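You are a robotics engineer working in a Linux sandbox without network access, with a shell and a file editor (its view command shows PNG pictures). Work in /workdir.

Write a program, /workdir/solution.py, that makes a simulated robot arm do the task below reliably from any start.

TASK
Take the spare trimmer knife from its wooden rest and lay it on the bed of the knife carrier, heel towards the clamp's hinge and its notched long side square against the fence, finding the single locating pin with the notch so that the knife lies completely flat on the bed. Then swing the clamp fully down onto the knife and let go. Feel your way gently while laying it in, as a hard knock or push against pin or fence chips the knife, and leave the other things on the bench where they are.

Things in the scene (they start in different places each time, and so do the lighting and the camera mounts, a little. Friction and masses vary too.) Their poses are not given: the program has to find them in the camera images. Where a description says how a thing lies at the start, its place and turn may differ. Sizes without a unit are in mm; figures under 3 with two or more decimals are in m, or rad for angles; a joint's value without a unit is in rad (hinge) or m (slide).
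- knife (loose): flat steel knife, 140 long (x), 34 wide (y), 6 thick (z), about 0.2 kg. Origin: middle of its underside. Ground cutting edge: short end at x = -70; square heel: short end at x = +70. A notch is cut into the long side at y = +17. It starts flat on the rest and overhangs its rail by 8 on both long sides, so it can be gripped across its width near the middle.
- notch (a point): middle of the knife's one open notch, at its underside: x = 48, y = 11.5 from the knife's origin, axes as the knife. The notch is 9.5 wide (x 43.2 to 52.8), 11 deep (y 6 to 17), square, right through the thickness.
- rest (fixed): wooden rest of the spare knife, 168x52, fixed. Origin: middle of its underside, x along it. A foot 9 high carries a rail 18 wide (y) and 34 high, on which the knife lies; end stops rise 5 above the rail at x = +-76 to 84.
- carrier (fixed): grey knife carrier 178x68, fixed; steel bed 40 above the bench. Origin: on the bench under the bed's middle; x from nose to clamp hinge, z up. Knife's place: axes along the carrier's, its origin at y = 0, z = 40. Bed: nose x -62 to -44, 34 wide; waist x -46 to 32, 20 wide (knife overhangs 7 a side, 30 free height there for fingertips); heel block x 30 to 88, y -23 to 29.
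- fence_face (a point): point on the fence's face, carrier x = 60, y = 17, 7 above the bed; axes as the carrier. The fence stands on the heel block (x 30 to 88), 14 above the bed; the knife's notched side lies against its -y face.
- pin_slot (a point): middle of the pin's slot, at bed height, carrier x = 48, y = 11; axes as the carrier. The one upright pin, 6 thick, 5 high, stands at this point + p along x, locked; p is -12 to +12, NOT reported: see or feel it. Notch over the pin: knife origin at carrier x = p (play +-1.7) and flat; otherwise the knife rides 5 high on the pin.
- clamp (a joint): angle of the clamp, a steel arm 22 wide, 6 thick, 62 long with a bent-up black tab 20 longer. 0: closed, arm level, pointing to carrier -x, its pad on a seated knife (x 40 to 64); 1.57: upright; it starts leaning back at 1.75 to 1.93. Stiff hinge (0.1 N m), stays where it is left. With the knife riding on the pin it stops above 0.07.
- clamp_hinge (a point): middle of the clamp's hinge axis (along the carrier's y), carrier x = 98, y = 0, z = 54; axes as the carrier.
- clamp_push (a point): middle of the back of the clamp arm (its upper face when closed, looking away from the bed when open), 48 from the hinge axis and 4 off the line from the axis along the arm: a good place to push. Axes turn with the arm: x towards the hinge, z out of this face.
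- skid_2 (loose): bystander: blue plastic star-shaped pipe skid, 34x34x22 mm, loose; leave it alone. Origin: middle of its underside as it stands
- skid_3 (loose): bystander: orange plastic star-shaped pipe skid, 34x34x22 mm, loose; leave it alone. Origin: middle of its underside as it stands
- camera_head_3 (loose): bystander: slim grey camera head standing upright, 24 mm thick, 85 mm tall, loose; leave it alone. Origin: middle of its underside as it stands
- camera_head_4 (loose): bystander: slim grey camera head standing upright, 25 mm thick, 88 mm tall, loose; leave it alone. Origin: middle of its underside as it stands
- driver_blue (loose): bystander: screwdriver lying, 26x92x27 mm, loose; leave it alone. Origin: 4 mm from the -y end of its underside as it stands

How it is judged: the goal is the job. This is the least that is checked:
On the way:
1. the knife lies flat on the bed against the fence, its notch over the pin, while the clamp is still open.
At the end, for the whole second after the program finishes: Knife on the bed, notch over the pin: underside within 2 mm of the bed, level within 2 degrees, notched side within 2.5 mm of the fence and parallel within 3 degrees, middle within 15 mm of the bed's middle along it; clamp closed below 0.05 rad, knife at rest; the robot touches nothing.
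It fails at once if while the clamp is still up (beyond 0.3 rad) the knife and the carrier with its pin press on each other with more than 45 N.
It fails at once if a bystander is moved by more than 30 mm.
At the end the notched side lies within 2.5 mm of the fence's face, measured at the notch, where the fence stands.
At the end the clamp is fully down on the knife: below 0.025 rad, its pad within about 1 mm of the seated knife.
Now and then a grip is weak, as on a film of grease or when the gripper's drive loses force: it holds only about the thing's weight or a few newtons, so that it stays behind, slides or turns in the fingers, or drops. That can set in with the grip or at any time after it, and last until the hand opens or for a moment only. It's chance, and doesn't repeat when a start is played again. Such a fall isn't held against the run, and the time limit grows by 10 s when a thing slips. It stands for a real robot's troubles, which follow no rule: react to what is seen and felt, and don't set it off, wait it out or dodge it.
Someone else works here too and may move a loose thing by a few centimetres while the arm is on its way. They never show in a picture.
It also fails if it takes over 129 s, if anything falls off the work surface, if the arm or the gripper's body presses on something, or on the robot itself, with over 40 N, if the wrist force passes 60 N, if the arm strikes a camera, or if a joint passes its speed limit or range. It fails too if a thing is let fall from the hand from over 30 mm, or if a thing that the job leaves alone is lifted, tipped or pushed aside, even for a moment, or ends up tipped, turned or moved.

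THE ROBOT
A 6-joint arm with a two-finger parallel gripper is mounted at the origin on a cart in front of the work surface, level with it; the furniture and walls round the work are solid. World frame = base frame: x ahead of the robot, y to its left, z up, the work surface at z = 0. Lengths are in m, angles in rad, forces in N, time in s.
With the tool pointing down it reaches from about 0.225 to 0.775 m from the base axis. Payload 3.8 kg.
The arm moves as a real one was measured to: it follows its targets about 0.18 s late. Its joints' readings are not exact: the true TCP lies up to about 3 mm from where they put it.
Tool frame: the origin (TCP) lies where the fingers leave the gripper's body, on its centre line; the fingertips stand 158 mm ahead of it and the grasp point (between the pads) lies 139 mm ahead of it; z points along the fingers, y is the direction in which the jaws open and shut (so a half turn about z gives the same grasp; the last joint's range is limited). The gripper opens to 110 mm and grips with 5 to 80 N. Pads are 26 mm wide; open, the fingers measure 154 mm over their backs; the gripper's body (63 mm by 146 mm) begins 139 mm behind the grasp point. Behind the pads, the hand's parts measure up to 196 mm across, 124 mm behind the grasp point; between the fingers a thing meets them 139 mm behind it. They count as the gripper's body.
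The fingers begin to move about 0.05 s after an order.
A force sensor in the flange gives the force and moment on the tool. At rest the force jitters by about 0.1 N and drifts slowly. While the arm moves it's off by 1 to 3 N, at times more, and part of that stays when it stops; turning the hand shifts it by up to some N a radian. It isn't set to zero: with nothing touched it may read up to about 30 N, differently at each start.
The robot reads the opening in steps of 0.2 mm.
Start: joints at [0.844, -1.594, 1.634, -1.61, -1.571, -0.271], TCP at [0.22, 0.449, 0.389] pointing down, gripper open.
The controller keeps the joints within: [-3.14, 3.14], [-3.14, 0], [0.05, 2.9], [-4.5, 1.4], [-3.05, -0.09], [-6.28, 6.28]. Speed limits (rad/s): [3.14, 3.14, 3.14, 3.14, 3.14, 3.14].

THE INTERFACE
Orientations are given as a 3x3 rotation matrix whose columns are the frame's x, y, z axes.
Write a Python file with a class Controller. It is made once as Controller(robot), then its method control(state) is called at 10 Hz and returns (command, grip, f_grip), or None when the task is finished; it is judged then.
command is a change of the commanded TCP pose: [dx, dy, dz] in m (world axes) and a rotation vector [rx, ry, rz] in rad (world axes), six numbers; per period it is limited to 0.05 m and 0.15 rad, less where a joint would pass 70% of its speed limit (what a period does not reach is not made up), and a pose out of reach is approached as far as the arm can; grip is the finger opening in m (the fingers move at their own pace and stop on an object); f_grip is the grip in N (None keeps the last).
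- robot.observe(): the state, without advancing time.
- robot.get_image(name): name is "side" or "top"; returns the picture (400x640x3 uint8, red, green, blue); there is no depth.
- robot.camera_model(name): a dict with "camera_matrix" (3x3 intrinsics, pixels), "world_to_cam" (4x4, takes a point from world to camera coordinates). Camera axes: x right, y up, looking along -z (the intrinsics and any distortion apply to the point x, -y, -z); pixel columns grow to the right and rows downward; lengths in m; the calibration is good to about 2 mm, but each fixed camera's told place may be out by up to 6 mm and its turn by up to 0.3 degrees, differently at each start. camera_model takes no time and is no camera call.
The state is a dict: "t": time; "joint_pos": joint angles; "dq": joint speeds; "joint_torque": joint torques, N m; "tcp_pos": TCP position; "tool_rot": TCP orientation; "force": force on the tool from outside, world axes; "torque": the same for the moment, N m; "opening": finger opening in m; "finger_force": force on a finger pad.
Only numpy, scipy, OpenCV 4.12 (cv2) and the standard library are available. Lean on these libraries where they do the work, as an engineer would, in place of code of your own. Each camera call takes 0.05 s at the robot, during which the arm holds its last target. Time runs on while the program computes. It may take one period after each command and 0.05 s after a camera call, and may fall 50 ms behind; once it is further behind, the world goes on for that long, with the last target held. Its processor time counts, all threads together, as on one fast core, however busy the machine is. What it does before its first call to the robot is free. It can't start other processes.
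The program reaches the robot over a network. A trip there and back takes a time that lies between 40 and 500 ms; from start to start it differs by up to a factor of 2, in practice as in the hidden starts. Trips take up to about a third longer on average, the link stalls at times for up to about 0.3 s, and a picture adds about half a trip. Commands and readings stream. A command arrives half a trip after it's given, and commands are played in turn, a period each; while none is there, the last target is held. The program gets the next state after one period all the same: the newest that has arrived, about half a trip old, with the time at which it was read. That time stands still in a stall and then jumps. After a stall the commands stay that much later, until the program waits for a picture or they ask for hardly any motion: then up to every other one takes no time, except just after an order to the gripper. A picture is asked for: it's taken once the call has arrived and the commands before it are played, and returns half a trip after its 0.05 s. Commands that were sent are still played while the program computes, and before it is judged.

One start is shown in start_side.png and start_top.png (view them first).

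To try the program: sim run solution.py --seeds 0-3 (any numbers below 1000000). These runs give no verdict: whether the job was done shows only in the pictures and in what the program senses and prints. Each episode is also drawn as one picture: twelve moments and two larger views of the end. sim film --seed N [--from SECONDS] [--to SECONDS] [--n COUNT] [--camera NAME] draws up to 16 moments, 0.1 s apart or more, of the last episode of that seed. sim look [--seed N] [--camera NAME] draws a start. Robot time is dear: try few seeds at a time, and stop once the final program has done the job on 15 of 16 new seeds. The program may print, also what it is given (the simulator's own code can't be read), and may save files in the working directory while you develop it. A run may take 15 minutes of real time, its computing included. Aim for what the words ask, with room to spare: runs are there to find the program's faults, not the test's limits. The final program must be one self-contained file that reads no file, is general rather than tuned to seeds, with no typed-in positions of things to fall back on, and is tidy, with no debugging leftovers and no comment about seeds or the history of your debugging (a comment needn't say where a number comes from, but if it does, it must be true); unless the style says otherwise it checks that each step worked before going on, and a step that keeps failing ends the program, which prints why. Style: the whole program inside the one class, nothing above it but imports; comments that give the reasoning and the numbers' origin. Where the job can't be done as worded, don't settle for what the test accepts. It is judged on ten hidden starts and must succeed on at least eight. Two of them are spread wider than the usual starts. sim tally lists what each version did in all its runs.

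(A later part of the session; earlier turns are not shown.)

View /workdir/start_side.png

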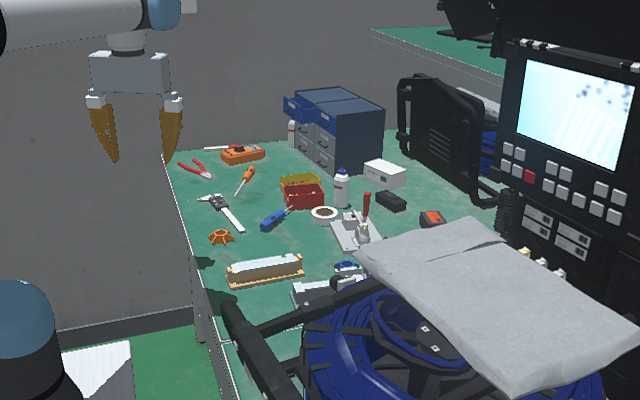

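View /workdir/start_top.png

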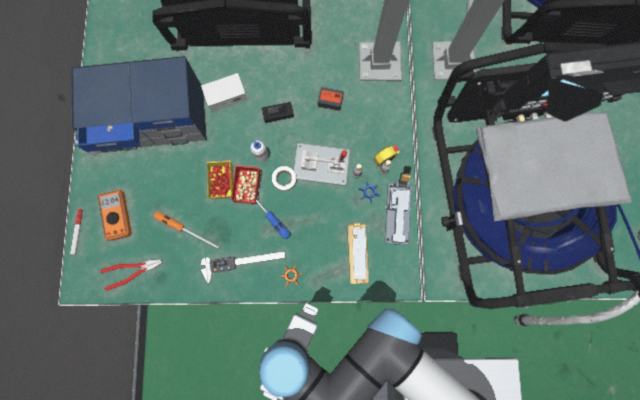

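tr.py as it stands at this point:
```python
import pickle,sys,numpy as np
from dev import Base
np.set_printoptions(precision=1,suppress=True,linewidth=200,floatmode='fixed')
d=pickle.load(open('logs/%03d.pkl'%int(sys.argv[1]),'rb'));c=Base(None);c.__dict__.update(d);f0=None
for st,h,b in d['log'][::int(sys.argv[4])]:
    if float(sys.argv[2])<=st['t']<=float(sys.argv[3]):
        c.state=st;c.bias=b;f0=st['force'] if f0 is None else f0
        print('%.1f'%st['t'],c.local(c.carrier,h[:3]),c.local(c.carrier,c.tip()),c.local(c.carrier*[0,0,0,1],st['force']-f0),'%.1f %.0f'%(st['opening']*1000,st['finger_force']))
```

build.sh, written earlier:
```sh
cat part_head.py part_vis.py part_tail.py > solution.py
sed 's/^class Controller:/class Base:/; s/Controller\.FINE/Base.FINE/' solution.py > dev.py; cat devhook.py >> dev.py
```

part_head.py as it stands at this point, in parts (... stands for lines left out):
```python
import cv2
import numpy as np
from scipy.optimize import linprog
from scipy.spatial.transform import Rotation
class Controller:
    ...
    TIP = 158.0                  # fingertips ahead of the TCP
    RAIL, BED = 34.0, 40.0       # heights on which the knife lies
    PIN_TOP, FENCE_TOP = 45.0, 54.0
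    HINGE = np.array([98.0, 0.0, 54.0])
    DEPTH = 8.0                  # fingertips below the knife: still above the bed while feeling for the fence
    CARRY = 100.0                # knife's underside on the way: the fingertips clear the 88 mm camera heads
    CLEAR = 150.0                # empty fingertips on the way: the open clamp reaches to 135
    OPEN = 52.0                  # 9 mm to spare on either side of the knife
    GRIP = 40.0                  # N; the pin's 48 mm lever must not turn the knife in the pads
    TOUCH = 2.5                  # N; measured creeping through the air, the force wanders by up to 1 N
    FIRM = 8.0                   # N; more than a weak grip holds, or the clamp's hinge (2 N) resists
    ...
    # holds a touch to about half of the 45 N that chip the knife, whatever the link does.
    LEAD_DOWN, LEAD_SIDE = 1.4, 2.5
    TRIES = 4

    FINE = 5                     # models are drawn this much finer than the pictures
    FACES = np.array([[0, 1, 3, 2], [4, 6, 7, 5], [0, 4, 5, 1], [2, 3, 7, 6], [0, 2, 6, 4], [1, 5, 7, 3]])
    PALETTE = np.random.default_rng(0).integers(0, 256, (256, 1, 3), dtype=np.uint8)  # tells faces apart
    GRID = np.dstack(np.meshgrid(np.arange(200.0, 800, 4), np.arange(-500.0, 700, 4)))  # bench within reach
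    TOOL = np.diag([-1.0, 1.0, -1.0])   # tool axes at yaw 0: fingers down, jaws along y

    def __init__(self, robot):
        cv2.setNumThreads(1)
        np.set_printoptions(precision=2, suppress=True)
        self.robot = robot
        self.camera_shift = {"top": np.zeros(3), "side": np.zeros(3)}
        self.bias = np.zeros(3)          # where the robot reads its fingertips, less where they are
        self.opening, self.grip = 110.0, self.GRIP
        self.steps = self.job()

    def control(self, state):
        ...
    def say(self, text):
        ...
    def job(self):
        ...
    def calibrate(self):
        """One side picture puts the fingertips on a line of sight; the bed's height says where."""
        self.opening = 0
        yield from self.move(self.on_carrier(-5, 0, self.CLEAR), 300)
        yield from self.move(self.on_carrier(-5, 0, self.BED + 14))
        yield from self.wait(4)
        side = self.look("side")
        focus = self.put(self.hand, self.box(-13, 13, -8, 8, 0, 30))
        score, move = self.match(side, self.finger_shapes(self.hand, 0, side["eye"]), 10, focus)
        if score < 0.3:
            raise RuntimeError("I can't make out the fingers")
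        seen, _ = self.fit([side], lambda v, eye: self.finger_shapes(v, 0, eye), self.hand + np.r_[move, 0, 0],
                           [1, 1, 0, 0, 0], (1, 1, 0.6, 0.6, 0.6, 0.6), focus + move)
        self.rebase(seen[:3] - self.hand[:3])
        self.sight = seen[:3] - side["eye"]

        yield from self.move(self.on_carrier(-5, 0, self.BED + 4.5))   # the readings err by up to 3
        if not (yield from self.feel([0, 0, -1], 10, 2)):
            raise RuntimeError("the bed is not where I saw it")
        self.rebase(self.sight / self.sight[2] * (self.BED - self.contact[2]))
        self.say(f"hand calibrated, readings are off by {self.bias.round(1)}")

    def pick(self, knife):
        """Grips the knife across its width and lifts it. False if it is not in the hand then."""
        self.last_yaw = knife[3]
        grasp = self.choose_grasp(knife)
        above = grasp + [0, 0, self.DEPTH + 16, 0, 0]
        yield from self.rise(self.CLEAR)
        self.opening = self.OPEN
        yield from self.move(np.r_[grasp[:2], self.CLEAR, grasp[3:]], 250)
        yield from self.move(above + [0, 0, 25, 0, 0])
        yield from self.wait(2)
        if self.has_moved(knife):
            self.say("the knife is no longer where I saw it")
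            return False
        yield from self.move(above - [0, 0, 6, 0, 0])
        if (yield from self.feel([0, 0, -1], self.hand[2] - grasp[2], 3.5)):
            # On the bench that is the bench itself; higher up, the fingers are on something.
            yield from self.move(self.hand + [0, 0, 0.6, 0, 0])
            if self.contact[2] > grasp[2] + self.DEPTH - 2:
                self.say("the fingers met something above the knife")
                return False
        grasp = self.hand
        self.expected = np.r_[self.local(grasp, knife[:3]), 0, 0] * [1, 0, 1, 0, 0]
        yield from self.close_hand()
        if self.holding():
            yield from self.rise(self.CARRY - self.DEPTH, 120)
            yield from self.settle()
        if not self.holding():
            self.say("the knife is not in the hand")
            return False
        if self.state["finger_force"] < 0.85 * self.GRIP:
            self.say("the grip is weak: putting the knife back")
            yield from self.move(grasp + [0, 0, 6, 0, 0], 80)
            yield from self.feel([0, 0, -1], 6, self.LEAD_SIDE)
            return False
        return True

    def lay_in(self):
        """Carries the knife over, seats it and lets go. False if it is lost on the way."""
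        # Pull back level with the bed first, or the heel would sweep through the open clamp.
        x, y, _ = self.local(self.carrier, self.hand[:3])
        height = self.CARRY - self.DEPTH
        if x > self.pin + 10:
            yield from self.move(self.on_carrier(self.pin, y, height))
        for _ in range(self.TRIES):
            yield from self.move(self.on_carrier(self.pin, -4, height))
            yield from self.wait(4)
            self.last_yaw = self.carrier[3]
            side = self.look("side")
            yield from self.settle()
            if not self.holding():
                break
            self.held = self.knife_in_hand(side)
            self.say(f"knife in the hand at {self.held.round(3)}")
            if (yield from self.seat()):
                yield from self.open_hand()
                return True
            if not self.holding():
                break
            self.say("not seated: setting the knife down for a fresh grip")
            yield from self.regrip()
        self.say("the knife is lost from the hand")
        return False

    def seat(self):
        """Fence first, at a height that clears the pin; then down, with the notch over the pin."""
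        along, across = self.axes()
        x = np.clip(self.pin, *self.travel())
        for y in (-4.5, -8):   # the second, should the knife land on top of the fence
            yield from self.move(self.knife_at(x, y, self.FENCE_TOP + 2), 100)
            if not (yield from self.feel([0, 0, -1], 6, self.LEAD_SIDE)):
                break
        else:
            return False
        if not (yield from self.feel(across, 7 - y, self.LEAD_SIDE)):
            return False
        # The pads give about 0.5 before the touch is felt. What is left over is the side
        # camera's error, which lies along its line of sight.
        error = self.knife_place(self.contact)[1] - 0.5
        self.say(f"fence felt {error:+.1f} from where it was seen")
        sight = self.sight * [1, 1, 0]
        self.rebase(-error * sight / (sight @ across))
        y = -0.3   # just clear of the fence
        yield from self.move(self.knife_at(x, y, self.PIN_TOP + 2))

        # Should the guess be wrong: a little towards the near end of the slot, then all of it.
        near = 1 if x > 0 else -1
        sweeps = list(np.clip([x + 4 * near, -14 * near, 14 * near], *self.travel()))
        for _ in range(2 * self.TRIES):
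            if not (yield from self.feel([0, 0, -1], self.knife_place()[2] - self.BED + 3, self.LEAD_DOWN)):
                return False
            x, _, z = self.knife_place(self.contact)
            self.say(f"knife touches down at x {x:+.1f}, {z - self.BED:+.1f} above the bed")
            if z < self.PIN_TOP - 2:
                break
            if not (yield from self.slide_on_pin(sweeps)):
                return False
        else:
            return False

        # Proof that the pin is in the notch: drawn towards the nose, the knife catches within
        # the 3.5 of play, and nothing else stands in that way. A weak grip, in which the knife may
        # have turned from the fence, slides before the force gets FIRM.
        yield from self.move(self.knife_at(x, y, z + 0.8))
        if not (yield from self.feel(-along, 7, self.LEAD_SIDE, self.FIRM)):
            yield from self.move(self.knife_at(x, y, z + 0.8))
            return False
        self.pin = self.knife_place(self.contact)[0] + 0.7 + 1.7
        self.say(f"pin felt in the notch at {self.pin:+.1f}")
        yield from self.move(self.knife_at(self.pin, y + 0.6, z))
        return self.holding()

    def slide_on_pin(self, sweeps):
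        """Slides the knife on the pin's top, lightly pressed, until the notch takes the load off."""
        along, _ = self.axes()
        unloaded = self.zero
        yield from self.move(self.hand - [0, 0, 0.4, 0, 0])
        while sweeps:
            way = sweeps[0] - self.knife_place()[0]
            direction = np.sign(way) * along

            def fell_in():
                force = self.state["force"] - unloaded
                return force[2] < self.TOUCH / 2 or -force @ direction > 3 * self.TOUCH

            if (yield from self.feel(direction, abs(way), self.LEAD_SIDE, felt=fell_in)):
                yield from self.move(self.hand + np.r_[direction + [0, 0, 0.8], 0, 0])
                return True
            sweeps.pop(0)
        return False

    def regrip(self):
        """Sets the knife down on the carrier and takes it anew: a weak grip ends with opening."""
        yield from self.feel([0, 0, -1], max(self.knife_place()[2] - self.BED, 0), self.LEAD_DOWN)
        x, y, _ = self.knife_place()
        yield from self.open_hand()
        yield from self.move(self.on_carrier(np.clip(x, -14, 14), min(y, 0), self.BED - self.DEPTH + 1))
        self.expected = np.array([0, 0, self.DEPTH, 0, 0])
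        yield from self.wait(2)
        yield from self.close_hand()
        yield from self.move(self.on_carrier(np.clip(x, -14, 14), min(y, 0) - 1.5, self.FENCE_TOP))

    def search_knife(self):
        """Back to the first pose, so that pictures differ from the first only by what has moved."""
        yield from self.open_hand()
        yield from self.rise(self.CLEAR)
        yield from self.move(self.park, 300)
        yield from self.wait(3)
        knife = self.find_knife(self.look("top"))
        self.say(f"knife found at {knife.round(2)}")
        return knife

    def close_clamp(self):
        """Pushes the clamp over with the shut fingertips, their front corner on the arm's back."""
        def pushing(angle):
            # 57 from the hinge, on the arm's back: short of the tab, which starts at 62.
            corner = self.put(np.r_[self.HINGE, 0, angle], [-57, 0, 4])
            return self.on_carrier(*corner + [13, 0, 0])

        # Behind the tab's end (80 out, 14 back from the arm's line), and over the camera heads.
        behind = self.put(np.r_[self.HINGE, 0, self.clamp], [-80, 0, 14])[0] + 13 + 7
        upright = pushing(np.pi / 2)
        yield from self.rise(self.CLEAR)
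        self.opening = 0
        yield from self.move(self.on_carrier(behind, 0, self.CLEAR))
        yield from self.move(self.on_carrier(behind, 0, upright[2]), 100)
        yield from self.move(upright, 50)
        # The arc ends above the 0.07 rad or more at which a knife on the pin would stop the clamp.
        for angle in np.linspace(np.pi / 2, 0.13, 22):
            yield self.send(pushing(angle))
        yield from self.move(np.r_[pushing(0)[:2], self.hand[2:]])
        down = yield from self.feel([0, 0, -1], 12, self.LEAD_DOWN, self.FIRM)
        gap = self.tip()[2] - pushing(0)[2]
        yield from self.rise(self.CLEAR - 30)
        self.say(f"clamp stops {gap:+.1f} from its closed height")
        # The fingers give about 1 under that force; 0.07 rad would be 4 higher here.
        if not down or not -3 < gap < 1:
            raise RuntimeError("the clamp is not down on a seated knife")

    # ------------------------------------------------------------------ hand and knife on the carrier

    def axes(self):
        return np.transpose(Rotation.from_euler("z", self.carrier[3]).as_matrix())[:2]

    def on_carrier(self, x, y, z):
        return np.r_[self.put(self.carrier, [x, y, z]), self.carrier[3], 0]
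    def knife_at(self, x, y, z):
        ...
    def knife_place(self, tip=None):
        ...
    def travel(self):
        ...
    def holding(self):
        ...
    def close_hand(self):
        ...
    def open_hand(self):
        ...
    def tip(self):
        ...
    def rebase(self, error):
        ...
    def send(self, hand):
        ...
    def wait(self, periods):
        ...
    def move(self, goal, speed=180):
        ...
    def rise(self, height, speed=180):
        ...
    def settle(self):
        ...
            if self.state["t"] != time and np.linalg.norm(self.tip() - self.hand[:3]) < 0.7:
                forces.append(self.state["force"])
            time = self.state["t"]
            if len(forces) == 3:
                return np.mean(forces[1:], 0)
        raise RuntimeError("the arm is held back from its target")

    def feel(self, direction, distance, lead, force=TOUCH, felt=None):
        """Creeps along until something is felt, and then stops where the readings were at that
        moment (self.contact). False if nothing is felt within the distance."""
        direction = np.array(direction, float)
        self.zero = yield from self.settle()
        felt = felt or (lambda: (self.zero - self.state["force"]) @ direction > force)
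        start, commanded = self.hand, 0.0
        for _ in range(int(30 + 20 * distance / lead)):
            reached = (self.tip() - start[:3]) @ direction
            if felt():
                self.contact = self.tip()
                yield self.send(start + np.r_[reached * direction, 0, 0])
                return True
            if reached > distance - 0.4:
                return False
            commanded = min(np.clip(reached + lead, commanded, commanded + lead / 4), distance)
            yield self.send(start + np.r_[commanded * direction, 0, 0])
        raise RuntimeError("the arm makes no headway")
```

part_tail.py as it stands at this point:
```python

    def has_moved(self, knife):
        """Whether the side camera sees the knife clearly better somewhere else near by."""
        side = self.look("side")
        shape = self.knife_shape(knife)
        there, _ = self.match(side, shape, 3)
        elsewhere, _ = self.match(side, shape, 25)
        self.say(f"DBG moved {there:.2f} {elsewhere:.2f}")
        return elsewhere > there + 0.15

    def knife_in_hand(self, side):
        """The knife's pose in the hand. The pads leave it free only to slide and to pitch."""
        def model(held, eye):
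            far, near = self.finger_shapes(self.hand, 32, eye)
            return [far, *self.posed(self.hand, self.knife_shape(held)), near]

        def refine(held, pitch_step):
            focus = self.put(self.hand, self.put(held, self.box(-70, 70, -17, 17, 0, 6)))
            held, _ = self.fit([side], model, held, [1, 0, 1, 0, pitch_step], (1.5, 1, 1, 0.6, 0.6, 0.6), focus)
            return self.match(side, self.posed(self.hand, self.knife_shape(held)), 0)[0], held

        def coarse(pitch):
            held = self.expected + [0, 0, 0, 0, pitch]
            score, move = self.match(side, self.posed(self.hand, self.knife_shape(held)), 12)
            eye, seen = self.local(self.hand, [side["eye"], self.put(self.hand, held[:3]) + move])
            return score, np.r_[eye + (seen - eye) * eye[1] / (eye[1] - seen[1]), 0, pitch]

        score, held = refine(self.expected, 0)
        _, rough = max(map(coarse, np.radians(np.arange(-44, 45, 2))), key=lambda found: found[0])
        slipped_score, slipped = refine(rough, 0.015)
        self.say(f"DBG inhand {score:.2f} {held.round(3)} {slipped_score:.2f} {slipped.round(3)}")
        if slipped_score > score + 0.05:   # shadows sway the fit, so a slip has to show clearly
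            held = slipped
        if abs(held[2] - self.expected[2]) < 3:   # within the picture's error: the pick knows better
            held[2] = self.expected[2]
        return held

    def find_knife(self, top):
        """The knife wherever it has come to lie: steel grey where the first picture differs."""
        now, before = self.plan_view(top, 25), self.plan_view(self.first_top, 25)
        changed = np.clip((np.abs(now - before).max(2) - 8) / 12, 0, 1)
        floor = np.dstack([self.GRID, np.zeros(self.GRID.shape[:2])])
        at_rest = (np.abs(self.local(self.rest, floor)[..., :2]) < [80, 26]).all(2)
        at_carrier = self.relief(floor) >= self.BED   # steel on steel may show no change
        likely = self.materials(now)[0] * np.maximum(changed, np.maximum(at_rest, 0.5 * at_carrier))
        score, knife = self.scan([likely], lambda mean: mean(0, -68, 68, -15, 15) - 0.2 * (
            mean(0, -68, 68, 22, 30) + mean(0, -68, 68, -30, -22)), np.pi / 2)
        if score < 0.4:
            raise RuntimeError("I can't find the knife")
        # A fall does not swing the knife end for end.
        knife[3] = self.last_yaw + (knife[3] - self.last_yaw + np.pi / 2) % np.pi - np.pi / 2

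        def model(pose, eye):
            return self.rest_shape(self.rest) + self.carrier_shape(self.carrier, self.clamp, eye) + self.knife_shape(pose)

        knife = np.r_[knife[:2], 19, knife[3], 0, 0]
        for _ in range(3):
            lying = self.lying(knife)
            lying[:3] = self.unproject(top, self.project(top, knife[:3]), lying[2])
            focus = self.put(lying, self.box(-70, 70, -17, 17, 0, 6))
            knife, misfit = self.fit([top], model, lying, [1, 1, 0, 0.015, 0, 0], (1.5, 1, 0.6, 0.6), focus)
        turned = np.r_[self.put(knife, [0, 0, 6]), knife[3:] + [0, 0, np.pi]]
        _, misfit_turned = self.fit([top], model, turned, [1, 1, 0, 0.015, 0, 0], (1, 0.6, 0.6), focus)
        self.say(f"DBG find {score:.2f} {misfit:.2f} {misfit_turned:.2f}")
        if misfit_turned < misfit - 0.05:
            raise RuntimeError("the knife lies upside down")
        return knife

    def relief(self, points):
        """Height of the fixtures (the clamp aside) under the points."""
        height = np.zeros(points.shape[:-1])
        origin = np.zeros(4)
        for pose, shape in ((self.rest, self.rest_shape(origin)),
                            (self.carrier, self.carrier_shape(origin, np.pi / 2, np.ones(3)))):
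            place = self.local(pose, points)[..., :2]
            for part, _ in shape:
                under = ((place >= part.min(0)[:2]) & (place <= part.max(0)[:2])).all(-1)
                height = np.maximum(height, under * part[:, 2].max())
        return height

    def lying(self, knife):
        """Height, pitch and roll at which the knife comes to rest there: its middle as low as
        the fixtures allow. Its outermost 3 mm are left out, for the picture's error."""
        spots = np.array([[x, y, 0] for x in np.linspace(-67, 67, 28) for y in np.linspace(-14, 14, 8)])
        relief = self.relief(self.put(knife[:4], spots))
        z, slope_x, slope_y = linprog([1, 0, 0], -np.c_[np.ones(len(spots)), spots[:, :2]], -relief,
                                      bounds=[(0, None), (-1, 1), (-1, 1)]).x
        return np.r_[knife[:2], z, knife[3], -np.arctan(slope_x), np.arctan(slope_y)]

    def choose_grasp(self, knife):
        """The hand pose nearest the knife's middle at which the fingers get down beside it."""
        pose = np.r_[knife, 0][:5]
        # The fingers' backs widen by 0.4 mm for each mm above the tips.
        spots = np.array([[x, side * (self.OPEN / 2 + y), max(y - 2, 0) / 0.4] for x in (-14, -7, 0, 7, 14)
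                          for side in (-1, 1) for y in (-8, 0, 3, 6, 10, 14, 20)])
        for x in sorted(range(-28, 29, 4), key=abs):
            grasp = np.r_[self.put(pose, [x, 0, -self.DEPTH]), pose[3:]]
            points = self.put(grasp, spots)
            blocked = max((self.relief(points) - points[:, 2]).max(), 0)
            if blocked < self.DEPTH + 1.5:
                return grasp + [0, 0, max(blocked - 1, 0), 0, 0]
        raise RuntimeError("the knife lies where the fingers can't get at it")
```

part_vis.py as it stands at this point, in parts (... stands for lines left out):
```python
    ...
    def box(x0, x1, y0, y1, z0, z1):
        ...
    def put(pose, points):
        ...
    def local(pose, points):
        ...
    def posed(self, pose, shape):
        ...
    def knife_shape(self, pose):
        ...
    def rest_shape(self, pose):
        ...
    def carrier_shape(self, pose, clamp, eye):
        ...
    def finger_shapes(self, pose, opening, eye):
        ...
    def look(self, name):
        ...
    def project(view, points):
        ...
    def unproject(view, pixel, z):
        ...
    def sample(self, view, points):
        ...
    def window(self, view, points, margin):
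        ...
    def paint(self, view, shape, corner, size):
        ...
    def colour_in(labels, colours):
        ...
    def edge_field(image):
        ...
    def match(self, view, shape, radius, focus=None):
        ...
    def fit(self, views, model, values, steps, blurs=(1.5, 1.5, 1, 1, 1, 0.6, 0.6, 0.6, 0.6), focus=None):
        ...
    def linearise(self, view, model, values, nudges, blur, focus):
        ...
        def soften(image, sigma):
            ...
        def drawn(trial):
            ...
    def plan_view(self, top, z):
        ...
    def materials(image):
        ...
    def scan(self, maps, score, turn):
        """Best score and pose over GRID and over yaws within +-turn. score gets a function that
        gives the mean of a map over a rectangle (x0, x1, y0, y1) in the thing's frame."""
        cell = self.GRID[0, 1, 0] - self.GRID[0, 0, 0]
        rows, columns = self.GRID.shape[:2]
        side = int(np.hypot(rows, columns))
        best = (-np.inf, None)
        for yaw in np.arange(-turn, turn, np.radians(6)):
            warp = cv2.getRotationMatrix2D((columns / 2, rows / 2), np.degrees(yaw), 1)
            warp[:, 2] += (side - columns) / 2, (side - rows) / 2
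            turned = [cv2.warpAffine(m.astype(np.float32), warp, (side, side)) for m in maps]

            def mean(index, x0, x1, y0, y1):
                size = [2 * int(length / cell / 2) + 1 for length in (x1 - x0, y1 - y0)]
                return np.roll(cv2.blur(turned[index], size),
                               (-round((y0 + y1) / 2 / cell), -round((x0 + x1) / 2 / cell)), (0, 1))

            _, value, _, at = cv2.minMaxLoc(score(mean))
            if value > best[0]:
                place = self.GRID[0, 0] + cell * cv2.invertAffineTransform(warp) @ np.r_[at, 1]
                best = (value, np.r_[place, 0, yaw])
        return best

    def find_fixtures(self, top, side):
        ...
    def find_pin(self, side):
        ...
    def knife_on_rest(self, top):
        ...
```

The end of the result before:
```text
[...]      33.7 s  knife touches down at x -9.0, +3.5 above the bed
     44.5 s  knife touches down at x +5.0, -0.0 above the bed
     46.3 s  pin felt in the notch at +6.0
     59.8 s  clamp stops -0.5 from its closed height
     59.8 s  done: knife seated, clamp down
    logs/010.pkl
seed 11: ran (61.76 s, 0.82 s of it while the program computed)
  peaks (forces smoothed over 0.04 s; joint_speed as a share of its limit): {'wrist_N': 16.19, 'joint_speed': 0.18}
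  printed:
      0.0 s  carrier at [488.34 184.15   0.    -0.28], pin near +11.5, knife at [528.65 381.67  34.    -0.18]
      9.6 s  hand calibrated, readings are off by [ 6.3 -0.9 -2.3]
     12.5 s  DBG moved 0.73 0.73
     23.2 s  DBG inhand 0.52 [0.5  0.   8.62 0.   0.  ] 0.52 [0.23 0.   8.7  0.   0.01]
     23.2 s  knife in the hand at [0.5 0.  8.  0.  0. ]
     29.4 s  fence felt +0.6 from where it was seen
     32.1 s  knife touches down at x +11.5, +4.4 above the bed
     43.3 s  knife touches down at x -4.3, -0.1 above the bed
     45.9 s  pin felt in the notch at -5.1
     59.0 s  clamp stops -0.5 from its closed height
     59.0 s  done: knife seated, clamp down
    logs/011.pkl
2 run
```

```bash
cd /workdir; python3 tr.py 9 30.5 49 3; echo; python3 tr.py 9 103 108 3; echo; python3 tr.py 10 32 45 3; sim film --seed 9 --from 100 --to 112 --n 6
```

```text
30.5 [ 3.34 -0.30 37.10] [ 3.17 -0.33 38.50] [0.00 0.00 0.00] 31.0 40
30.9 [ 3.34 -0.30 36.05] [ 3.17 -0.33 37.43] [-0.01  0.35  0.51] 31.0 40
31.1 [ 3.34 -0.30 35.74] [ 3.18 -0.34 37.14] [0.03 0.40 0.38] 31.0 40
31.4 [ 3.34 -0.30 35.09] [ 3.24 -0.32 36.46] [-0.70  0.59  1.66] 31.0 40
31.8 [ 3.34 -0.30 34.47] [ 3.33 -0.30 35.87] [-0.88  0.41  2.73] 31.0 40
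32.1 [ 3.34 -0.30 35.23] [ 3.39 -0.28 35.45] [-0.75  0.16  3.14] 31.0 40
32.3 [ 3.34 -0.30 35.23] [ 3.44 -0.27 34.84] [-0.83  0.35  3.39] 31.0 40
32.7 [ 5.21 -0.30 35.23] [ 3.42 -0.28 35.28] [-0.30  0.42  2.75] 31.0 40
33.0 [ 5.93 -0.30 35.23] [ 3.43 -0.29 35.30] [-0.10  0.30  2.65] 31.0 40
33.3 [ 6.99 -0.30 35.23] [ 4.49 -0.27 35.27] [-0.60  0.14  2.37] 31.0 40
33.6 [ 7.34 -0.30 35.23] [ 5.84 -0.28 35.27] [-0.59  0.28  2.16] 31.0 40
33.9 [ 7.34 -0.30 35.23] [ 6.48 -0.27 35.27] [-0.91  0.03  2.52] 31.0 40
34.2 [ 7.34 -0.30 35.23] [ 7.29 -0.27 35.26] [-1.03  0.24  2.42] 31.0 40
34.5 [ 6.09 -0.30 35.23] [ 7.34 -0.28 35.26] [-1.17  0.19  2.08] 31.0 40
34.8 [ 4.84 -0.30 35.23] [ 7.34 -0.27 35.26] [-1.07  0.18  2.23] 31.0 40
35.0 [ 4.64 -0.30 35.23] [ 7.14 -0.24 35.30] [0.08 0.04 2.02] 31.0 40
35.4 [ 2.92 -0.30 35.23] [ 5.38 -0.29 35.32] [0.11 0.27 2.07] 31.0 40
35.6 [ 2.47 -0.30 35.23] [ 4.97 -0.29 35.32] [0.14 0.34 2.18] 31.0 40
35.9 [ 1.38 -0.30 35.23] [ 3.88 -0.28 35.32] [0.14 0.78 2.29] 31.0 40
36.2 [ 0.33 -0.30 35.23] [ 2.83 -0.29 35.33] [0.57 0.53 2.17] 31.0 40
36.5 [-0.40 -0.30 35.23] [ 2.10 -0.29 35.30] [-0.03  0.24  2.52] 31.0 40
36.9 [-1.75 -0.30 35.23] [ 0.75 -0.29 35.30] [0.62 0.34 2.34] 31.0 40
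37.1 [-2.54 -0.30 35.23] [-0.04 -0.29 35.28] [0.21 0.53 2.37] 31.0 40
37.5 [-3.77 -0.30 35.23] [-1.27 -0.29 35.28] [0.71 0.42 2.03] 31.0 40
37.8 [-4.67 -0.30 35.23] [-2.17 -0.30 35.26] [0.60 0.61 1.73] 31.0 40
38.0 [-5.37 -0.30 35.23] [-2.87 -0.29 35.27] [0.78 0.33 1.80] 31.0 40
38.3 [-6.53 -0.30 35.23] [-4.03 -0.30 35.25] [0.52 0.45 1.64] 31.0 40
38.7 [-4.95 -0.30 35.23] [-4.95 -0.30 35.25] [0.80 0.41 1.49] 31.0 40
39.0 [-5.95 -0.30 36.03] [-6.05 -0.30 35.25] [0.32 0.51 1.54] 31.0 40
39.3 [-5.95 -0.30 36.03] [-6.70 -0.32 35.22] [-0.31  0.48  1.57] 31.0 40
39.5 [-5.95 -0.30 36.03] [-5.92 -0.30 35.79] [0.06 0.69 0.86] 31.0 40
39.9 [-5.95 -0.30 34.98] [-6.01 -0.32 35.91] [0.11 0.32 0.86] 31.0 40
40.2 [-5.95 -0.30 34.51] [-6.00 -0.31 35.91] [0.30 0.33 0.89] 31.0 40
40.5 [-5.95 -0.30 33.86] [-5.98 -0.31 35.24] [-0.35  0.17  2.23] 31.0 40
40.8 [-5.95 -0.30 33.23] [-5.92 -0.29 34.63] [-0.50  0.28  2.83] 31.0 40
41.1 [-5.95 -0.30 34.26] [-5.85 -0.27 34.26] [-1.23  0.02  5.25] 31.0 40
41.4 [-5.85 -0.30 35.06] [-5.51 -0.19 34.07] [-2.47 -0.60 11.67] 31.0 40
41.7 [-5.85 -0.30 35.06] [-5.53 -0.20 34.26] [0.25 0.53 4.44] 31.0 40
42.0 [-5.85 -0.30 35.06] [-5.73 -0.27 35.05] [0.05 0.38 1.98] 31.0 40
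42.3 [-7.72 -0.30 35.06] [-5.75 -0.27 35.10] [0.09 0.40 2.02] 31.0 40
42.5 [-8.26 -0.30 35.06] [-5.75 -0.28 35.11] [0.25 0.50 1.85] 31.0 40
42.9 [-9.44 -0.30 35.06] [-6.94 -0.28 35.10] [0.69 0.69 1.84] 31.0 40
43.2 [-10.62  -0.30  35.06] [-8.12 -0.29 35.09] [0.62 0.37 1.80] 31.0 40
43.5 [-11.40  -0.30  35.06] [-8.90 -0.30 35.07] [0.31 0.58 1.63] 31.0 40
43.8 [-12.74  -0.30  35.06] [-10.24  -0.30  35.08] [0.70 0.30 1.60] 31.0 40
44.1 [-12.85  -0.30  35.06] [-11.08  -0.30  35.07] [0.66 0.22 1.33] 31.0 40
44.4 [-12.85  -0.30  35.06] [-12.13  -0.30  35.06] [0.54 0.20 1.33] 31.0 40
44.7 [-7.60 -0.30 35.06] [-12.75  -0.30  35.07] [0.58 0.35 1.30] 31.0 40
45.0 [-5.85 -0.30 35.06] [-12.80  -0.31  35.05] [0.83 0.46 1.50] 31.0 40
45.3 [-5.85 -0.30 35.06] [-9.66 -0.28 35.05] [-0.39 -0.02  2.12] 31.0 40
45.5 [-5.85 -0.30 35.06] [-6.29 -0.29 35.04] [-0.58  0.36  2.07] 31.0 40
45.9 [-5.85 -0.30 34.36] [-5.87 -0.29 35.05] [-0.94  0.26  2.04] 31.0 40
46.2 [-5.85 -0.30 33.66] [-5.86 -0.28 35.06] [-0.76 -0.01  2.28] 31.0 40
46.5 [-5.85 -0.30 33.30] [-5.83 -0.28 34.70] [-1.23 -0.07  2.58] 31.0 40
46.7 [-5.85 -0.30 34.22] [-5.61 -0.23 34.19] [-1.86  0.05  7.63] 31.0 40
47.0 [-5.85 -0.30 34.22] [-5.48 -0.21 34.13] [-2.65 -0.35 10.14] 31.0 40
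47.4 [-5.18 -0.30 33.00] [-5.82 -0.29 34.01] [-0.16  0.56  2.22] 49.1 0
47.6 [-5.18 -0.30 33.00] [-5.84 -0.30 34.20] [-0.08  0.57  2.34] 52.0 0
48.0 [-5.18 -0.30 33.00] [-5.55 -0.29 33.74] [0.26 0.22 2.27] 52.0 0
48.3 [-5.18 -0.30 33.00] [-5.20 -0.30 33.04] [-0.20  0.31  2.59] 31.0 40
48.6 [-5.18 -1.58 50.92] [-5.20 -0.29 33.02] [-0.38  0.19  3.01] 31.0 40
48.9 [-2.01 -2.56 67.13] [-5.21 -0.29 33.05] [-0.17  0.51  2.20] 31.0 40

103.3 [-3.92 -0.30 33.78] [-1.96 -0.34 33.55] [0.00 0.00 0.00] 27.1 40
103.6 [-3.92 -0.30 33.78] [-2.72 -0.34 33.55] [-0.19  0.49 -0.62] 27.1 40
103.9 [-2.17 -0.30 33.78] [-3.79 -0.33 33.55] [0.09 0.24 0.01] 27.1 40
104.2 [ 3.08 -0.30 33.78] [-4.07 -0.33 33.56] [-0.19 -0.22 -0.24] 27.1 40
104.5 [ 3.08 -0.30 33.78] [-2.99 -0.35 33.55] [-0.50  0.16 -0.82] 27.1 40
104.8 [ 3.08 -0.30 33.78] [ 2.24 -0.34 33.55] [-0.39  0.12 -0.65] 27.1 40
105.1 [ 3.08 -0.30 33.43] [ 2.87 -0.34 33.55] [-0.57  0.34 -0.31] 27.1 40
105.4 [ 3.08 -0.30 32.38] [ 2.90 -0.33 33.56] [-0.60  0.42 -0.33] 27.1 40
105.7 [ 3.08 -0.30 32.00] [ 2.90 -0.33 33.38] [-0.82  0.39 -0.32] 27.1 40
106.0 [ 3.08 -0.30 32.82] [ 3.09 -0.29 32.82] [-1.47 -0.13  4.35] 27.1 40
106.2 [ 3.08 -0.30 32.82] [ 3.29 -0.25 32.61] [-2.19 -0.25  7.55] 27.1 40
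106.6 [ 3.08 -0.30 32.82] [ 3.31 -0.25 32.69] [-1.19 -0.10  5.90] 27.8 27
106.9 [ 3.94 -0.30 33.00] [ 3.09 -0.30 32.80] [-0.54  0.46  1.67] 52.0 0
107.2 [ 3.94 -0.30 33.00] [ 3.10 -0.30 32.82] [-0.53  0.34  1.53] 52.0 0
107.5 [ 3.94 -0.30 33.00] [ 3.88 -0.31 32.99] [-0.66  0.18  1.58] 47.2 0
107.8 [ 3.94 -1.05 43.50] [ 3.92 -0.29 32.99] [-1.05  0.13  1.84] 27.1 40

32.2 [-9.32 -0.30 36.66] [-9.49 -0.38 37.94] [0.00 0.00 0.00] 31.0 40
32.6 [-9.32 -0.30 35.87] [-9.49 -0.38 37.27] [-0.30 -0.07  0.68] 31.0 40
32.8 [-9.32 -0.30 35.39] [-9.48 -0.37 36.79] [-0.34  0.14  1.06] 31.0 40
33.1 [-9.32 -0.30 34.57] [-9.38 -0.34 35.97] [-0.73 -0.15  2.30] 31.0 40
33.4 [-9.32 -0.30 34.28] [-9.35 -0.32 35.68] [-1.00 -0.10  2.90] 31.0 40
33.8 [-9.32 -0.30 35.07] [-9.28 -0.29 34.86] [-0.53 -0.18  3.73] 31.0 40
34.0 [-9.94 -0.30 35.07] [-9.28 -0.29 34.54] [-0.50 -0.25  3.99] 31.0 40
34.3 [-11.77  -0.30  35.07] [-9.27 -0.30 35.10] [-0.02 -0.20  3.23] 31.0 40
34.6 [-11.83  -0.30  35.07] [-9.33 -0.28 35.11] [ 0.27 -0.22  3.15] 31.0 40
34.9 [-13.32  -0.30  35.07] [-10.91  -0.30  35.10] [0.15 0.32 2.98] 31.0 40
35.2 [-13.32  -0.30  35.07] [-11.65  -0.30  35.10] [ 0.21 -0.01  2.95] 31.0 40
35.5 [-13.32  -0.30  35.07] [-12.52  -0.30  35.10] [0.41 0.28 2.70] 31.0 40
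35.8 [-13.32  -0.30  35.07] [-13.22  -0.30  35.10] [0.57 0.22 2.53] 31.0 40
36.1 [-11.44  -0.30  35.07] [-13.25  -0.30  35.10] [0.77 0.22 2.83] 31.0 40
36.4 [-10.74  -0.30  35.07] [-13.24  -0.30  35.09] [0.72 0.07 2.45] 31.0 40
36.7 [-9.63 -0.30 35.07] [-12.13  -0.30  35.06] [-0.29 -0.01  2.98] 31.0 40
37.0 [-8.38 -0.30 35.07] [-10.88  -0.30  35.06] [-0.36  0.11  3.13] 31.0 40
37.3 [-7.69 -0.30 35.07] [-10.19  -0.29  35.06] [-0.79 -0.03  3.13] 31.0 40
37.6 [-6.26 -0.30 35.07] [-8.76 -0.29 35.07] [-0.72  0.02  2.69] 31.0 40
37.9 [-5.44 -0.30 35.07] [-7.94 -0.28 35.08] [-0.90  0.18  2.84] 31.0 40
38.2 [-4.13 -0.30 35.07] [-6.63 -0.28 35.09] [-1.04  0.01  2.84] 31.0 40
38.5 [-3.07 -0.30 35.07] [-5.57 -0.28 35.09] [-1.06  0.13  3.12] 31.0 40
38.9 [-1.90 -0.30 35.07] [-4.40 -0.28 35.10] [-0.91 -0.02  3.03] 31.0 40
39.1 [-1.00 -0.30 35.07] [-3.50 -0.27 35.10] [-1.04  0.17  3.57] 31.0 40
39.4 [ 0.12 -0.30 35.07] [-2.29 -0.27 35.10] [-1.08  0.32  3.48] 31.0 40
39.8 [ 1.27 -0.30 35.07] [-1.23 -0.27 35.12] [-1.05 -0.06  3.28] 31.0 40
40.0 [ 2.12 -0.30 35.07] [-0.38 -0.27 35.13] [-0.93 -0.01  3.49] 31.0 40
40.3 [ 3.30 -0.30 35.07] [ 0.80 -0.27 35.12] [-0.40  0.18  3.33] 31.0 40
40.6 [ 4.43 -0.30 35.07] [ 1.93 -0.27 35.12] [-0.76  0.35  3.48] 31.0 40
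40.9 [ 5.44 -0.30 35.07] [ 2.94 -0.28 35.11] [-0.83  0.07  3.05] 31.0 40
41.2 [ 4.80 -0.30 35.87] [ 3.97 -0.38 34.92] [-0.50 -0.28  0.42] 31.0 40
41.5 [ 4.80 -0.30 35.87] [ 4.70 -0.37 34.89] [-0.59 -0.04  0.42] 31.0 40
41.9 [ 4.80 -0.30 35.87] [ 4.44 -0.37 35.23] [-0.30 -0.07  0.27] 31.0 40
42.1 [ 4.80 -0.30 35.52] [ 4.61 -0.38 35.64] [ 0.07 -0.04  0.23] 31.0 40
42.5 [ 4.80 -0.30 34.47] [ 4.62 -0.37 35.68] [-0.07 -0.13  0.11] 31.0 40
42.7 [ 4.80 -0.30 34.19] [ 4.63 -0.37 35.59] [-0.19  0.04  0.27] 31.0 40
43.0 [ 4.80 -0.30 33.49] [ 4.63 -0.37 34.89] [-0.21  0.05  0.46] 31.0 40
43.2 [ 4.80 -0.30 32.81] [ 4.63 -0.37 34.21] [0.20 0.13 0.74] 31.0 40
43.6 [ 4.80 -0.30 32.15] [ 4.63 -0.37 33.55] [-0.33 -0.23  0.96] 31.0 40
44.0 [ 4.80 -0.30 31.27] [ 4.62 -0.37 32.65] [0.20 0.05 0.46] 31.0 40
44.2 [ 4.80 -0.30 30.72] [ 4.64 -0.37 32.12] [ 0.17 -0.35  1.53] 31.0 40
44.5 [ 4.72 -0.30 32.78] [ 5.03 -0.20 31.85] [-1.62 -0.69 10.46] 31.0 40
44.8 [ 4.72 -0.30 32.78] [ 5.38 -0.05 31.75] [-2.16 -0.88 16.31] 31.0 40
picture: /workdir/pics/part_1_9.png
```

View /workdir/pics/part_1_9.png

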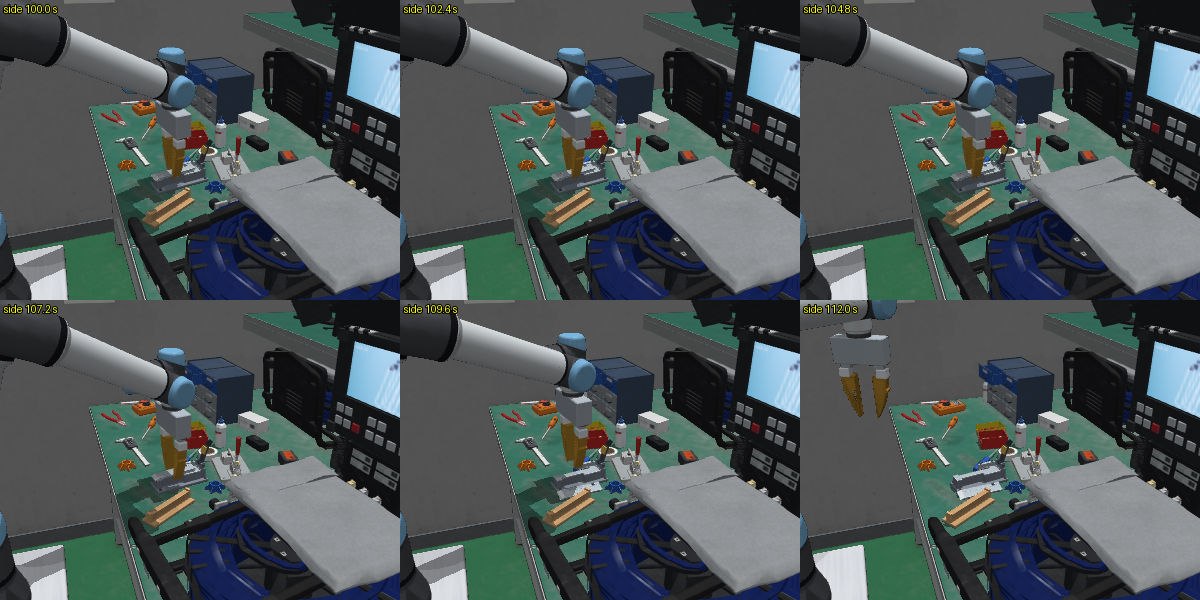

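```bash
cd /workdir; python3 - <<'E'
s=open('part_head.py').read()
def rep(a,b):
    global s
    assert s.count(a)==1,a
    s=s.replace(a,b)
a=s.index("    def lay_in");b=s.index("    def search_knife")
s=s[:a]+'''    def lay_in(self):
        """Carries the knife over, seats it and lets go. False if it is lost on the way."""
        # Pull back level with the bed first, or the heel would sweep through the open clamp.
        x, y, _ = self.local(self.carrier, self.hand[:3])
        height = self.CARRY - self.DEPTH
        if x > self.pin + 10:
            yield from self.move(self.on_carrier(self.pin, y, height))
        for attempt in range(self.TRIES):
            if attempt:
                yield from self.regrip()
            yield from self.move(self.on_carrier(self.pin, -4, height))
            yield from self.wait(4)
            self.last_yaw = self.carrier[3]
            side = self.look("side")
            yield from self.settle()
            seated = False
            if self.holding():
                self.held = self.knife_in_hand(side)
                self.say(f"knife in the hand at {self.held}")
                seated = (yield from self.find_fence()) and (yield from self.find_notch())
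            if not self.holding():
                self.say("the knife is lost from the hand")
                return False
            if not seated:
                self.say("not seated: setting the knife down")
                yield from self.feel([0, 0, -1], max(self.knife_place()[2] - self.BED, 0), self.LEAD_DOWN)
            yield from self.open_hand()
            if seated:
                return True
        raise RuntimeError("the knife will not seat")

    def find_fence(self):
        """Touches the fence with the knife midway between the pin's top and the fence's."""
        _, across = self.axes()
        x = np.clip(self.pin, *self.travel())
        for y in (-4.5, -8):   # the second, should the knife land on top of the fence
            yield from self.move(self.knife_at(x, y, self.FENCE_TOP + 2), 100)
            if not (yield from self.feel([0, 0, -1], 6, self.LEAD_SIDE)):
                break
        else:
            return False
        if not (yield from self.feel(across, 7 - y, self.LEAD_SIDE)):
            return False
        # The pads give about 0.5 before the touch is felt. What is left over is the side
        # camera's error, which lies along its line of sight.
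        error = self.knife_place(self.contact)[1] - 0.5
        self.say(f"fence felt {error:+.1f} from where it was seen")
        sight = self.sight * [1, 1, 0]
        self.rebase(-error * sight / (sight @ across))
        yield from self.move(self.knife_at(x, -0.3, self.PIN_TOP + 2))   # just clear of the fence
        return True

    def find_notch(self):
        """Lowers the knife along the fence, and slides it on the pin until the notch drops over."""
        # Should the guess be wrong: a little towards the near end of the slot, then all of it.
        near = 1 if self.pin > 0 else -1
        sweeps = list(np.clip([self.pin + 4 * near, -14 * near, 14 * near], *self.travel()))
        riding = np.inf
        for _ in range(2 * self.TRIES):
            # Pressed firmly, the knife pitches in the pads until it lies on what is under it.
            depth = self.knife_place()[2] - self.BED + 4
            if not (yield from self.feel([0, 0, -1], depth, self.LEAD_DOWN, self.FIRM)):
                return False
            unloaded, landed = self.zero, self.hand
            x, _, z = self.knife_place(self.contact)
            self.say(f"knife touches down at x {x:+.1f}, {z - self.BED:+.1f} above the bed")
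            # On the pin and the nose its middle is 2 to 3 higher than on the bed.
            if z < riding - 1:
                if (yield from self.pin_in_notch()):
                    return True
                yield from self.move(landed)
            riding = z
            if not (yield from self.slide_on_pin(sweeps, unloaded)):
                return False
        return False

    def pin_in_notch(self):
        """Drawn towards the nose, a seated knife catches within its 3.5 of play, and nothing but
        the pin stands in that way. A weak grip, in which the knife may have turned from the fence,
        slides before the force gets firm."""
        along, _ = self.axes()
        x, y, z = self.knife_place()
        yield from self.move(self.knife_at(x, y, z + 1))
        if not (yield from self.feel(-along, 6.5, self.LEAD_SIDE, self.FIRM)):
            yield from self.move(self.knife_at(x, y, z + 1))
            return False
        self.pin = self.knife_place(self.contact)[0] + 0.7 + 1.7   # the hand's give, and half the play
        self.say(f"pin felt in the notch at {self.pin:+.1f}")
        yield from self.move(self.knife_at(self.pin, 0.3, z + 0.2))
        yield from self.wait(2)
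        return True

    def slide_on_pin(self, sweeps, unloaded):
        """Slides the knife towards each x of sweeps in turn, pressed on with 6 N, until the notch
        takes the load off or catches. False if it never does."""
        along, _ = self.axes()
        yield from self.move(self.hand - [0, 0, 0.2, 0, 0])
        yield from self.settle()
        for _ in range(400):
            x = self.knife_place(self.tip())[0]
            if abs(sweeps[0] - x) < 0.6:
                sweeps.pop(0)
                if not sweeps:
                    break
            way = np.sign(sweeps[0] - x)
            force = self.state["force"] - unloaded
            if force[2] < self.TOUCH or -way * force @ along > self.FIRM:
                _, y, z = self.knife_place()
                yield from self.move(self.knife_at(x + 0.7 * way, y, z + 0.8))
                return True
            goal = np.clip(sweeps[0], x - self.LEAD_SIDE, x + self.LEAD_SIDE)
            step = np.clip(goal - self.knife_place()[0], -0.6, 0.6)
            # The knife climbs 5 in the 110 from nose to pin. The force is corrected by a tenth
            # a period, which is stable with a second's delay.
            climb = step * 5 / 110 + 0.1 * (force[2] - 6) / 13
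            yield self.send(self.hand + np.r_[step * along + [0, 0, climb], 0, 0])
        return False

    def regrip(self):
        """Takes the knife anew where it was set down; opening has ended any weak grip."""
        x, y, _ = self.knife_place()
        x, y = np.clip(x, -14, 14), min(y, 0)
        yield from self.move(self.on_carrier(x, y, self.BED - self.DEPTH + 1))
        self.expected = np.array([0, 0, self.DEPTH, 0, 0])
        yield from self.wait(2)
        yield from self.close_hand()
        yield from self.move(self.on_carrier(x, y - 1.5, self.FENCE_TOP))

    def drag_clear(self, knife):
        """Draws a knife that lies too close to something into the open, under the fingertips."""
        way = self.choose_drag(knife)
        self.say(f"no room for the fingers: drawing the knife by {way[:2]}")
        top = np.r_[self.put(knife, [0, 0, 6]), knife[3], 0]
        self.opening = 0
        yield from self.approach(top + [0, 0, 6, 0, 0])
        if (yield from self.feel([0, 0, -1], 15, 2, self.FIRM)):
            yield from self.move(self.hand + np.r_[way, 0, 0], 20)

    def approach(self, goal):
        yield from self.rise(self.CLEAR)
        yield from self.move(np.r_[goal[:2], self.CLEAR, goal[3:]], 250)
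        yield from self.move(goal)

'''+s[b:]
a=s.index("        grasp = self.choose_grasp(knife)");b=s.index("        yield from self.wait(2)\n        if self.has_moved")
s=s[:a]+'''        grasp = self.choose_grasp(knife)
        if grasp is None:
            yield from self.drag_clear(knife)
            return False
        above = grasp + [0, 0, self.DEPTH + 16, 0, 0]
        yield from self.rise(self.BED + 10)
        self.opening = self.OPEN
        yield from self.approach(above + [0, 0, 25, 0, 0])
'''+s[b:]
rep('''        yield from self.open_hand()
        yield from self.rise(self.CLEAR)
        yield from self.move(self.park, 300)''','''        if self.holding():
            yield from self.open_hand()
        yield from self.rise(self.CLEAR)
        yield from self.move(self.park, 300)''')
rep("force=TOUCH, felt=None):","force=TOUCH):")
rep('''        felt = felt or (lambda: (self.zero - self.state["force"]) @ direction > force)
''','')
rep("            if felt():",'''            if (self.zero - self.state["force"]) @ direction > force:''')
rep('''        yield from self.move(self.on_carrier(-5, 0, self.CLEAR), 300)
        yield from self.move(self.on_carrier(-5, 0, self.BED + 14))
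''','''        yield from self.approach(self.on_carrier(-5, 0, self.BED + 14))
''')
open('part_head.py','w').write(s)
s=open('part_tail.py').read()
a=s.index("    def choose_grasp")
s=s[:a]+'''    def obstacles(self, points):
        """Like relief, with the other things on the bench counted as high as the bed."""
        cells = np.round((points[..., :2] - self.GRID[0, 0]) / self.CELL).astype(int)
        columns, rows = np.moveaxis(np.clip(cells, 0, np.array(self.GRID.shape[1::-1]) - 1), -1, 0)
        return np.maximum(self.relief(points), self.BED * self.clutter[rows, columns])

    def choose_grasp(self, knife):
        """The hand pose nearest the knife's middle at which the fingers get down beside it."""
        pose = np.r_[knife, 0][:5]
        # The fingers' backs widen by 0.4 mm for each mm above the tips.
        spots = np.array([[x, side * (self.OPEN / 2 + y), max(y - 2, 0) / 0.4] for x in (-14, -7, 0, 7, 14)
                          for side in (-1, 1) for y in (-6, 0, 3, 6, 10, 14, 20)])
        for x in sorted(range(-24, 25, 4), key=abs):
            grasp = np.r_[self.put(pose, [x, 0, -self.DEPTH]), pose[3:]]
            points = self.put(grasp, spots)
            blocked = max((self.obstacles(points) - points[:, 2]).max(), 0)
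            if blocked < self.DEPTH + 1.5:
                return grasp + [0, 0, max(blocked - 1, 0), 0, 0]
        return None

    def choose_drag(self, knife):
        """The shortest move, over nothing higher than the knife lies, after which it can be gripped."""
        spots = self.put(knife, [[x, y, 0] for x in np.linspace(-66, 66, 23) for y in (-13, 0, 13)])
        under = self.obstacles(spots)
        for length in (12, 20, 30, 45, 60):
            for turn in knife[3] + np.radians([90, -90, 180, 0, 135, -135, 45, -45]):
                way = length * np.array([np.cos(turn), np.sin(turn), 0])
                if all((self.obstacles(spots + share * way) <= np.maximum(under, spots[:, 2] + 2)).all()
                       for share in (0.5, 1)):
                    if self.choose_grasp(self.lying(np.r_[knife[:3] + way, knife[3]])) is not None:
                        return way * (length + 6) / length   # the fingers bend before it follows
        raise RuntimeError("the knife lies where the fingers can't get at it")
'''
rep('''        knife = np.r_[knife[:2], 19''','''        knife = np.r_[knife[:2], 19''')
rep('''            raise RuntimeError("the knife lies upside down")
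''','''            raise RuntimeError("the knife lies upside down")

        # Whatever else is not green is in the way; the margins are the top camera's parallax.
        known = cv2.dilate((self.relief(floor) > 0).astype(np.uint8), np.ones((7, 7))) > 0
        known |= (np.abs(self.local(knife[:4], floor)[..., :2]) < [82, 29]).all(2)
        red, green, blue = np.moveaxis(self.plan_view(top, 10), -1, 0)
        other = ((green < red) | (green < blue)) & ~known
        self.clutter = cv2.morphologyEx(other.astype(np.uint8), cv2.MORPH_OPEN, np.ones((2, 2)))
''')
open('part_tail.py','w').write(s)
s=open('part_head.py').read()
rep("    GRID = np.dstack(np.meshgrid(np.arange(200.0, 800, 4), np.arange(-500.0, 700, 4)))  # bench within reach",
"    CELL = 4.0                   # of GRID, which covers the bench within the arm's reach\n    GRID = np.dstack(np.meshgrid(np.arange(200, 800, CELL), np.arange(-500, 700, CELL)))")
rep("        self.opening, self.grip =","        self.clutter = np.zeros(self.GRID.shape[:2])   # mapped only if the knife has to be looked for\n        self.opening, self.grip =")
open('part_head.py','w').write(s)
s=open('part_vis.py').read()
rep("        cell = self.GRID[0, 1, 0] - self.GRID[0, 0, 0]\n","        cell = self.CELL\n")
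open('part_vis.py','w').write(s)
E
cat >> devhook.py <<'E'
DROP=None
_send=Base.send
def send(s,hand):
    c,o,g=_send(s,hand)
    if DROP is not None and hasattr(s,'expected') and not hasattr(s,'held'):
        if not hasattr(s,'y0'): s.y0=abs(s.local(s.carrier,s.hand[:3])[1]); s.left=4
        go=s.hand[2]>-DROP if DROP<0 else abs(s.local(s.carrier,s.hand[:3])[1])<s.y0*(1-DROP)
        if s.left and (go or s.left<4): s.left-=1; o=0.038
    return c,o,g
Base.send=send
E
sh build.sh; sed 's/^PINERR=0/PINERR=4.5/' dev.py > dev_a.py; sed 's/^PINERR=0/PINERR=16/' dev.py > dev_b.py; sim run dev_a.py --seeds 9 | grep -v drawn;  sim run dev_b.py --seeds 12-13 | grep -v drawn
```

```text
seed 9: ran (75.72 s, 0.82 s of it while the program computed)
  peaks (forces smoothed over 0.04 s; joint_speed as a share of its limit): {'wrist_N': 15.14, 'joint_speed': 0.31}
  printed:
      0.0 s  carrier at [501.06 350.94   0.     0.17], pin near +3.0, knife at [451.82 214.57  34.     0.5 ]
      9.5 s  hand calibrated, readings are off by [-7.2 -0.3 -2.3]
     12.4 s  DBG moved 0.67 0.67
     23.8 s  DBG inhand 0.36 [-0.1   0.    9.07  0.    0.  ] 0.37 [-1.61  0.    9.13  0.   -0.01]
     23.8 s  knife in the hand at [-0.1  0.   8.   0.   0. ]
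     29.1 s  fence felt -2.8 from where it was seen
     33.1 s  knife touches down at x +3.3, +2.5 above the bed
     57.0 s  knife touches down at x +9.5, -0.1 above the bed
     59.0 s  pin felt in the notch at +10.7
     72.9 s  clamp stops -0.5 from its closed height
     72.9 s  done: knife seated, clamp down
    logs/012.pkl
1 run
seed 12: ran (70.16 s, 0.83 s of it while the program computed)
  peaks (forces smoothed over 0.04 s; joint_speed as a share of its limit): {'wrist_N': 16.23, 'joint_speed': 0.21}
  printed:
      0.0 s  carrier at [483.88 372.57   0.    -0.19], pin near +10.0, knife at [525.98 268.67  34.    -0.19]
     10.3 s  hand calibrated, readings are off by [-1.7 -5.1 -2.3]
     13.0 s  DBG moved 0.68 0.68
     24.3 s  DBG inhand 0.47 [1.14 0.   6.85 0.   0.  ] 0.47 [1.02 0.   6.58 0.   0.  ]
     24.3 s  knife in the hand at [1.14 0.   8.   0.   0.  ]
     30.9 s  fence felt +0.6 from where it was seen
     34.7 s  knife touches down at x +10.3, +3.1 above the bed
     50.3 s  knife touches down at x -3.5, -0.2 above the bed
     53.1 s  pin felt in the notch at -5.0
     67.3 s  clamp stops -0.5 from its closed height
     67.3 s  done: knife seated, clamp down
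    logs/014.pkl
seed 13: ran (67.14 s, 0.76 s of it while the program computed)
  peaks (forces smoothed over 0.04 s; joint_speed as a share of its limit): {'wrist_N': 14.37, 'joint_speed': 0.21}
  printed:
      0.0 s  carrier at [473.74 407.     0.    -0.15], pin near +12.0, knife at [469.87 264.39  34.    -0.26]
      9.9 s  hand calibrated, readings are off by [-6.5 -6.3 -2.3]
     12.8 s  DBG moved 0.67 0.67
     23.7 s  DBG inhand 0.33 [0.62 0.   5.26 0.   0.  ] 0.33 [ 1.63  0.    4.88  0.   -0.  ]
     23.7 s  knife in the hand at [0.62 0.   8.   0.   0.  ]
     30.6 s  fence felt +3.4 from where it was seen
     34.4 s  knife touches down at x +12.3, +3.1 above the bed
     47.8 s  knife touches down at x +0.3, -0.1 above the bed
     50.3 s  pin felt in the notch at -0.7
     64.3 s  clamp stops -0.4 from its closed height
     64.3 s  done: knife seated, clamp down
    logs/013.pkl
2 run
```

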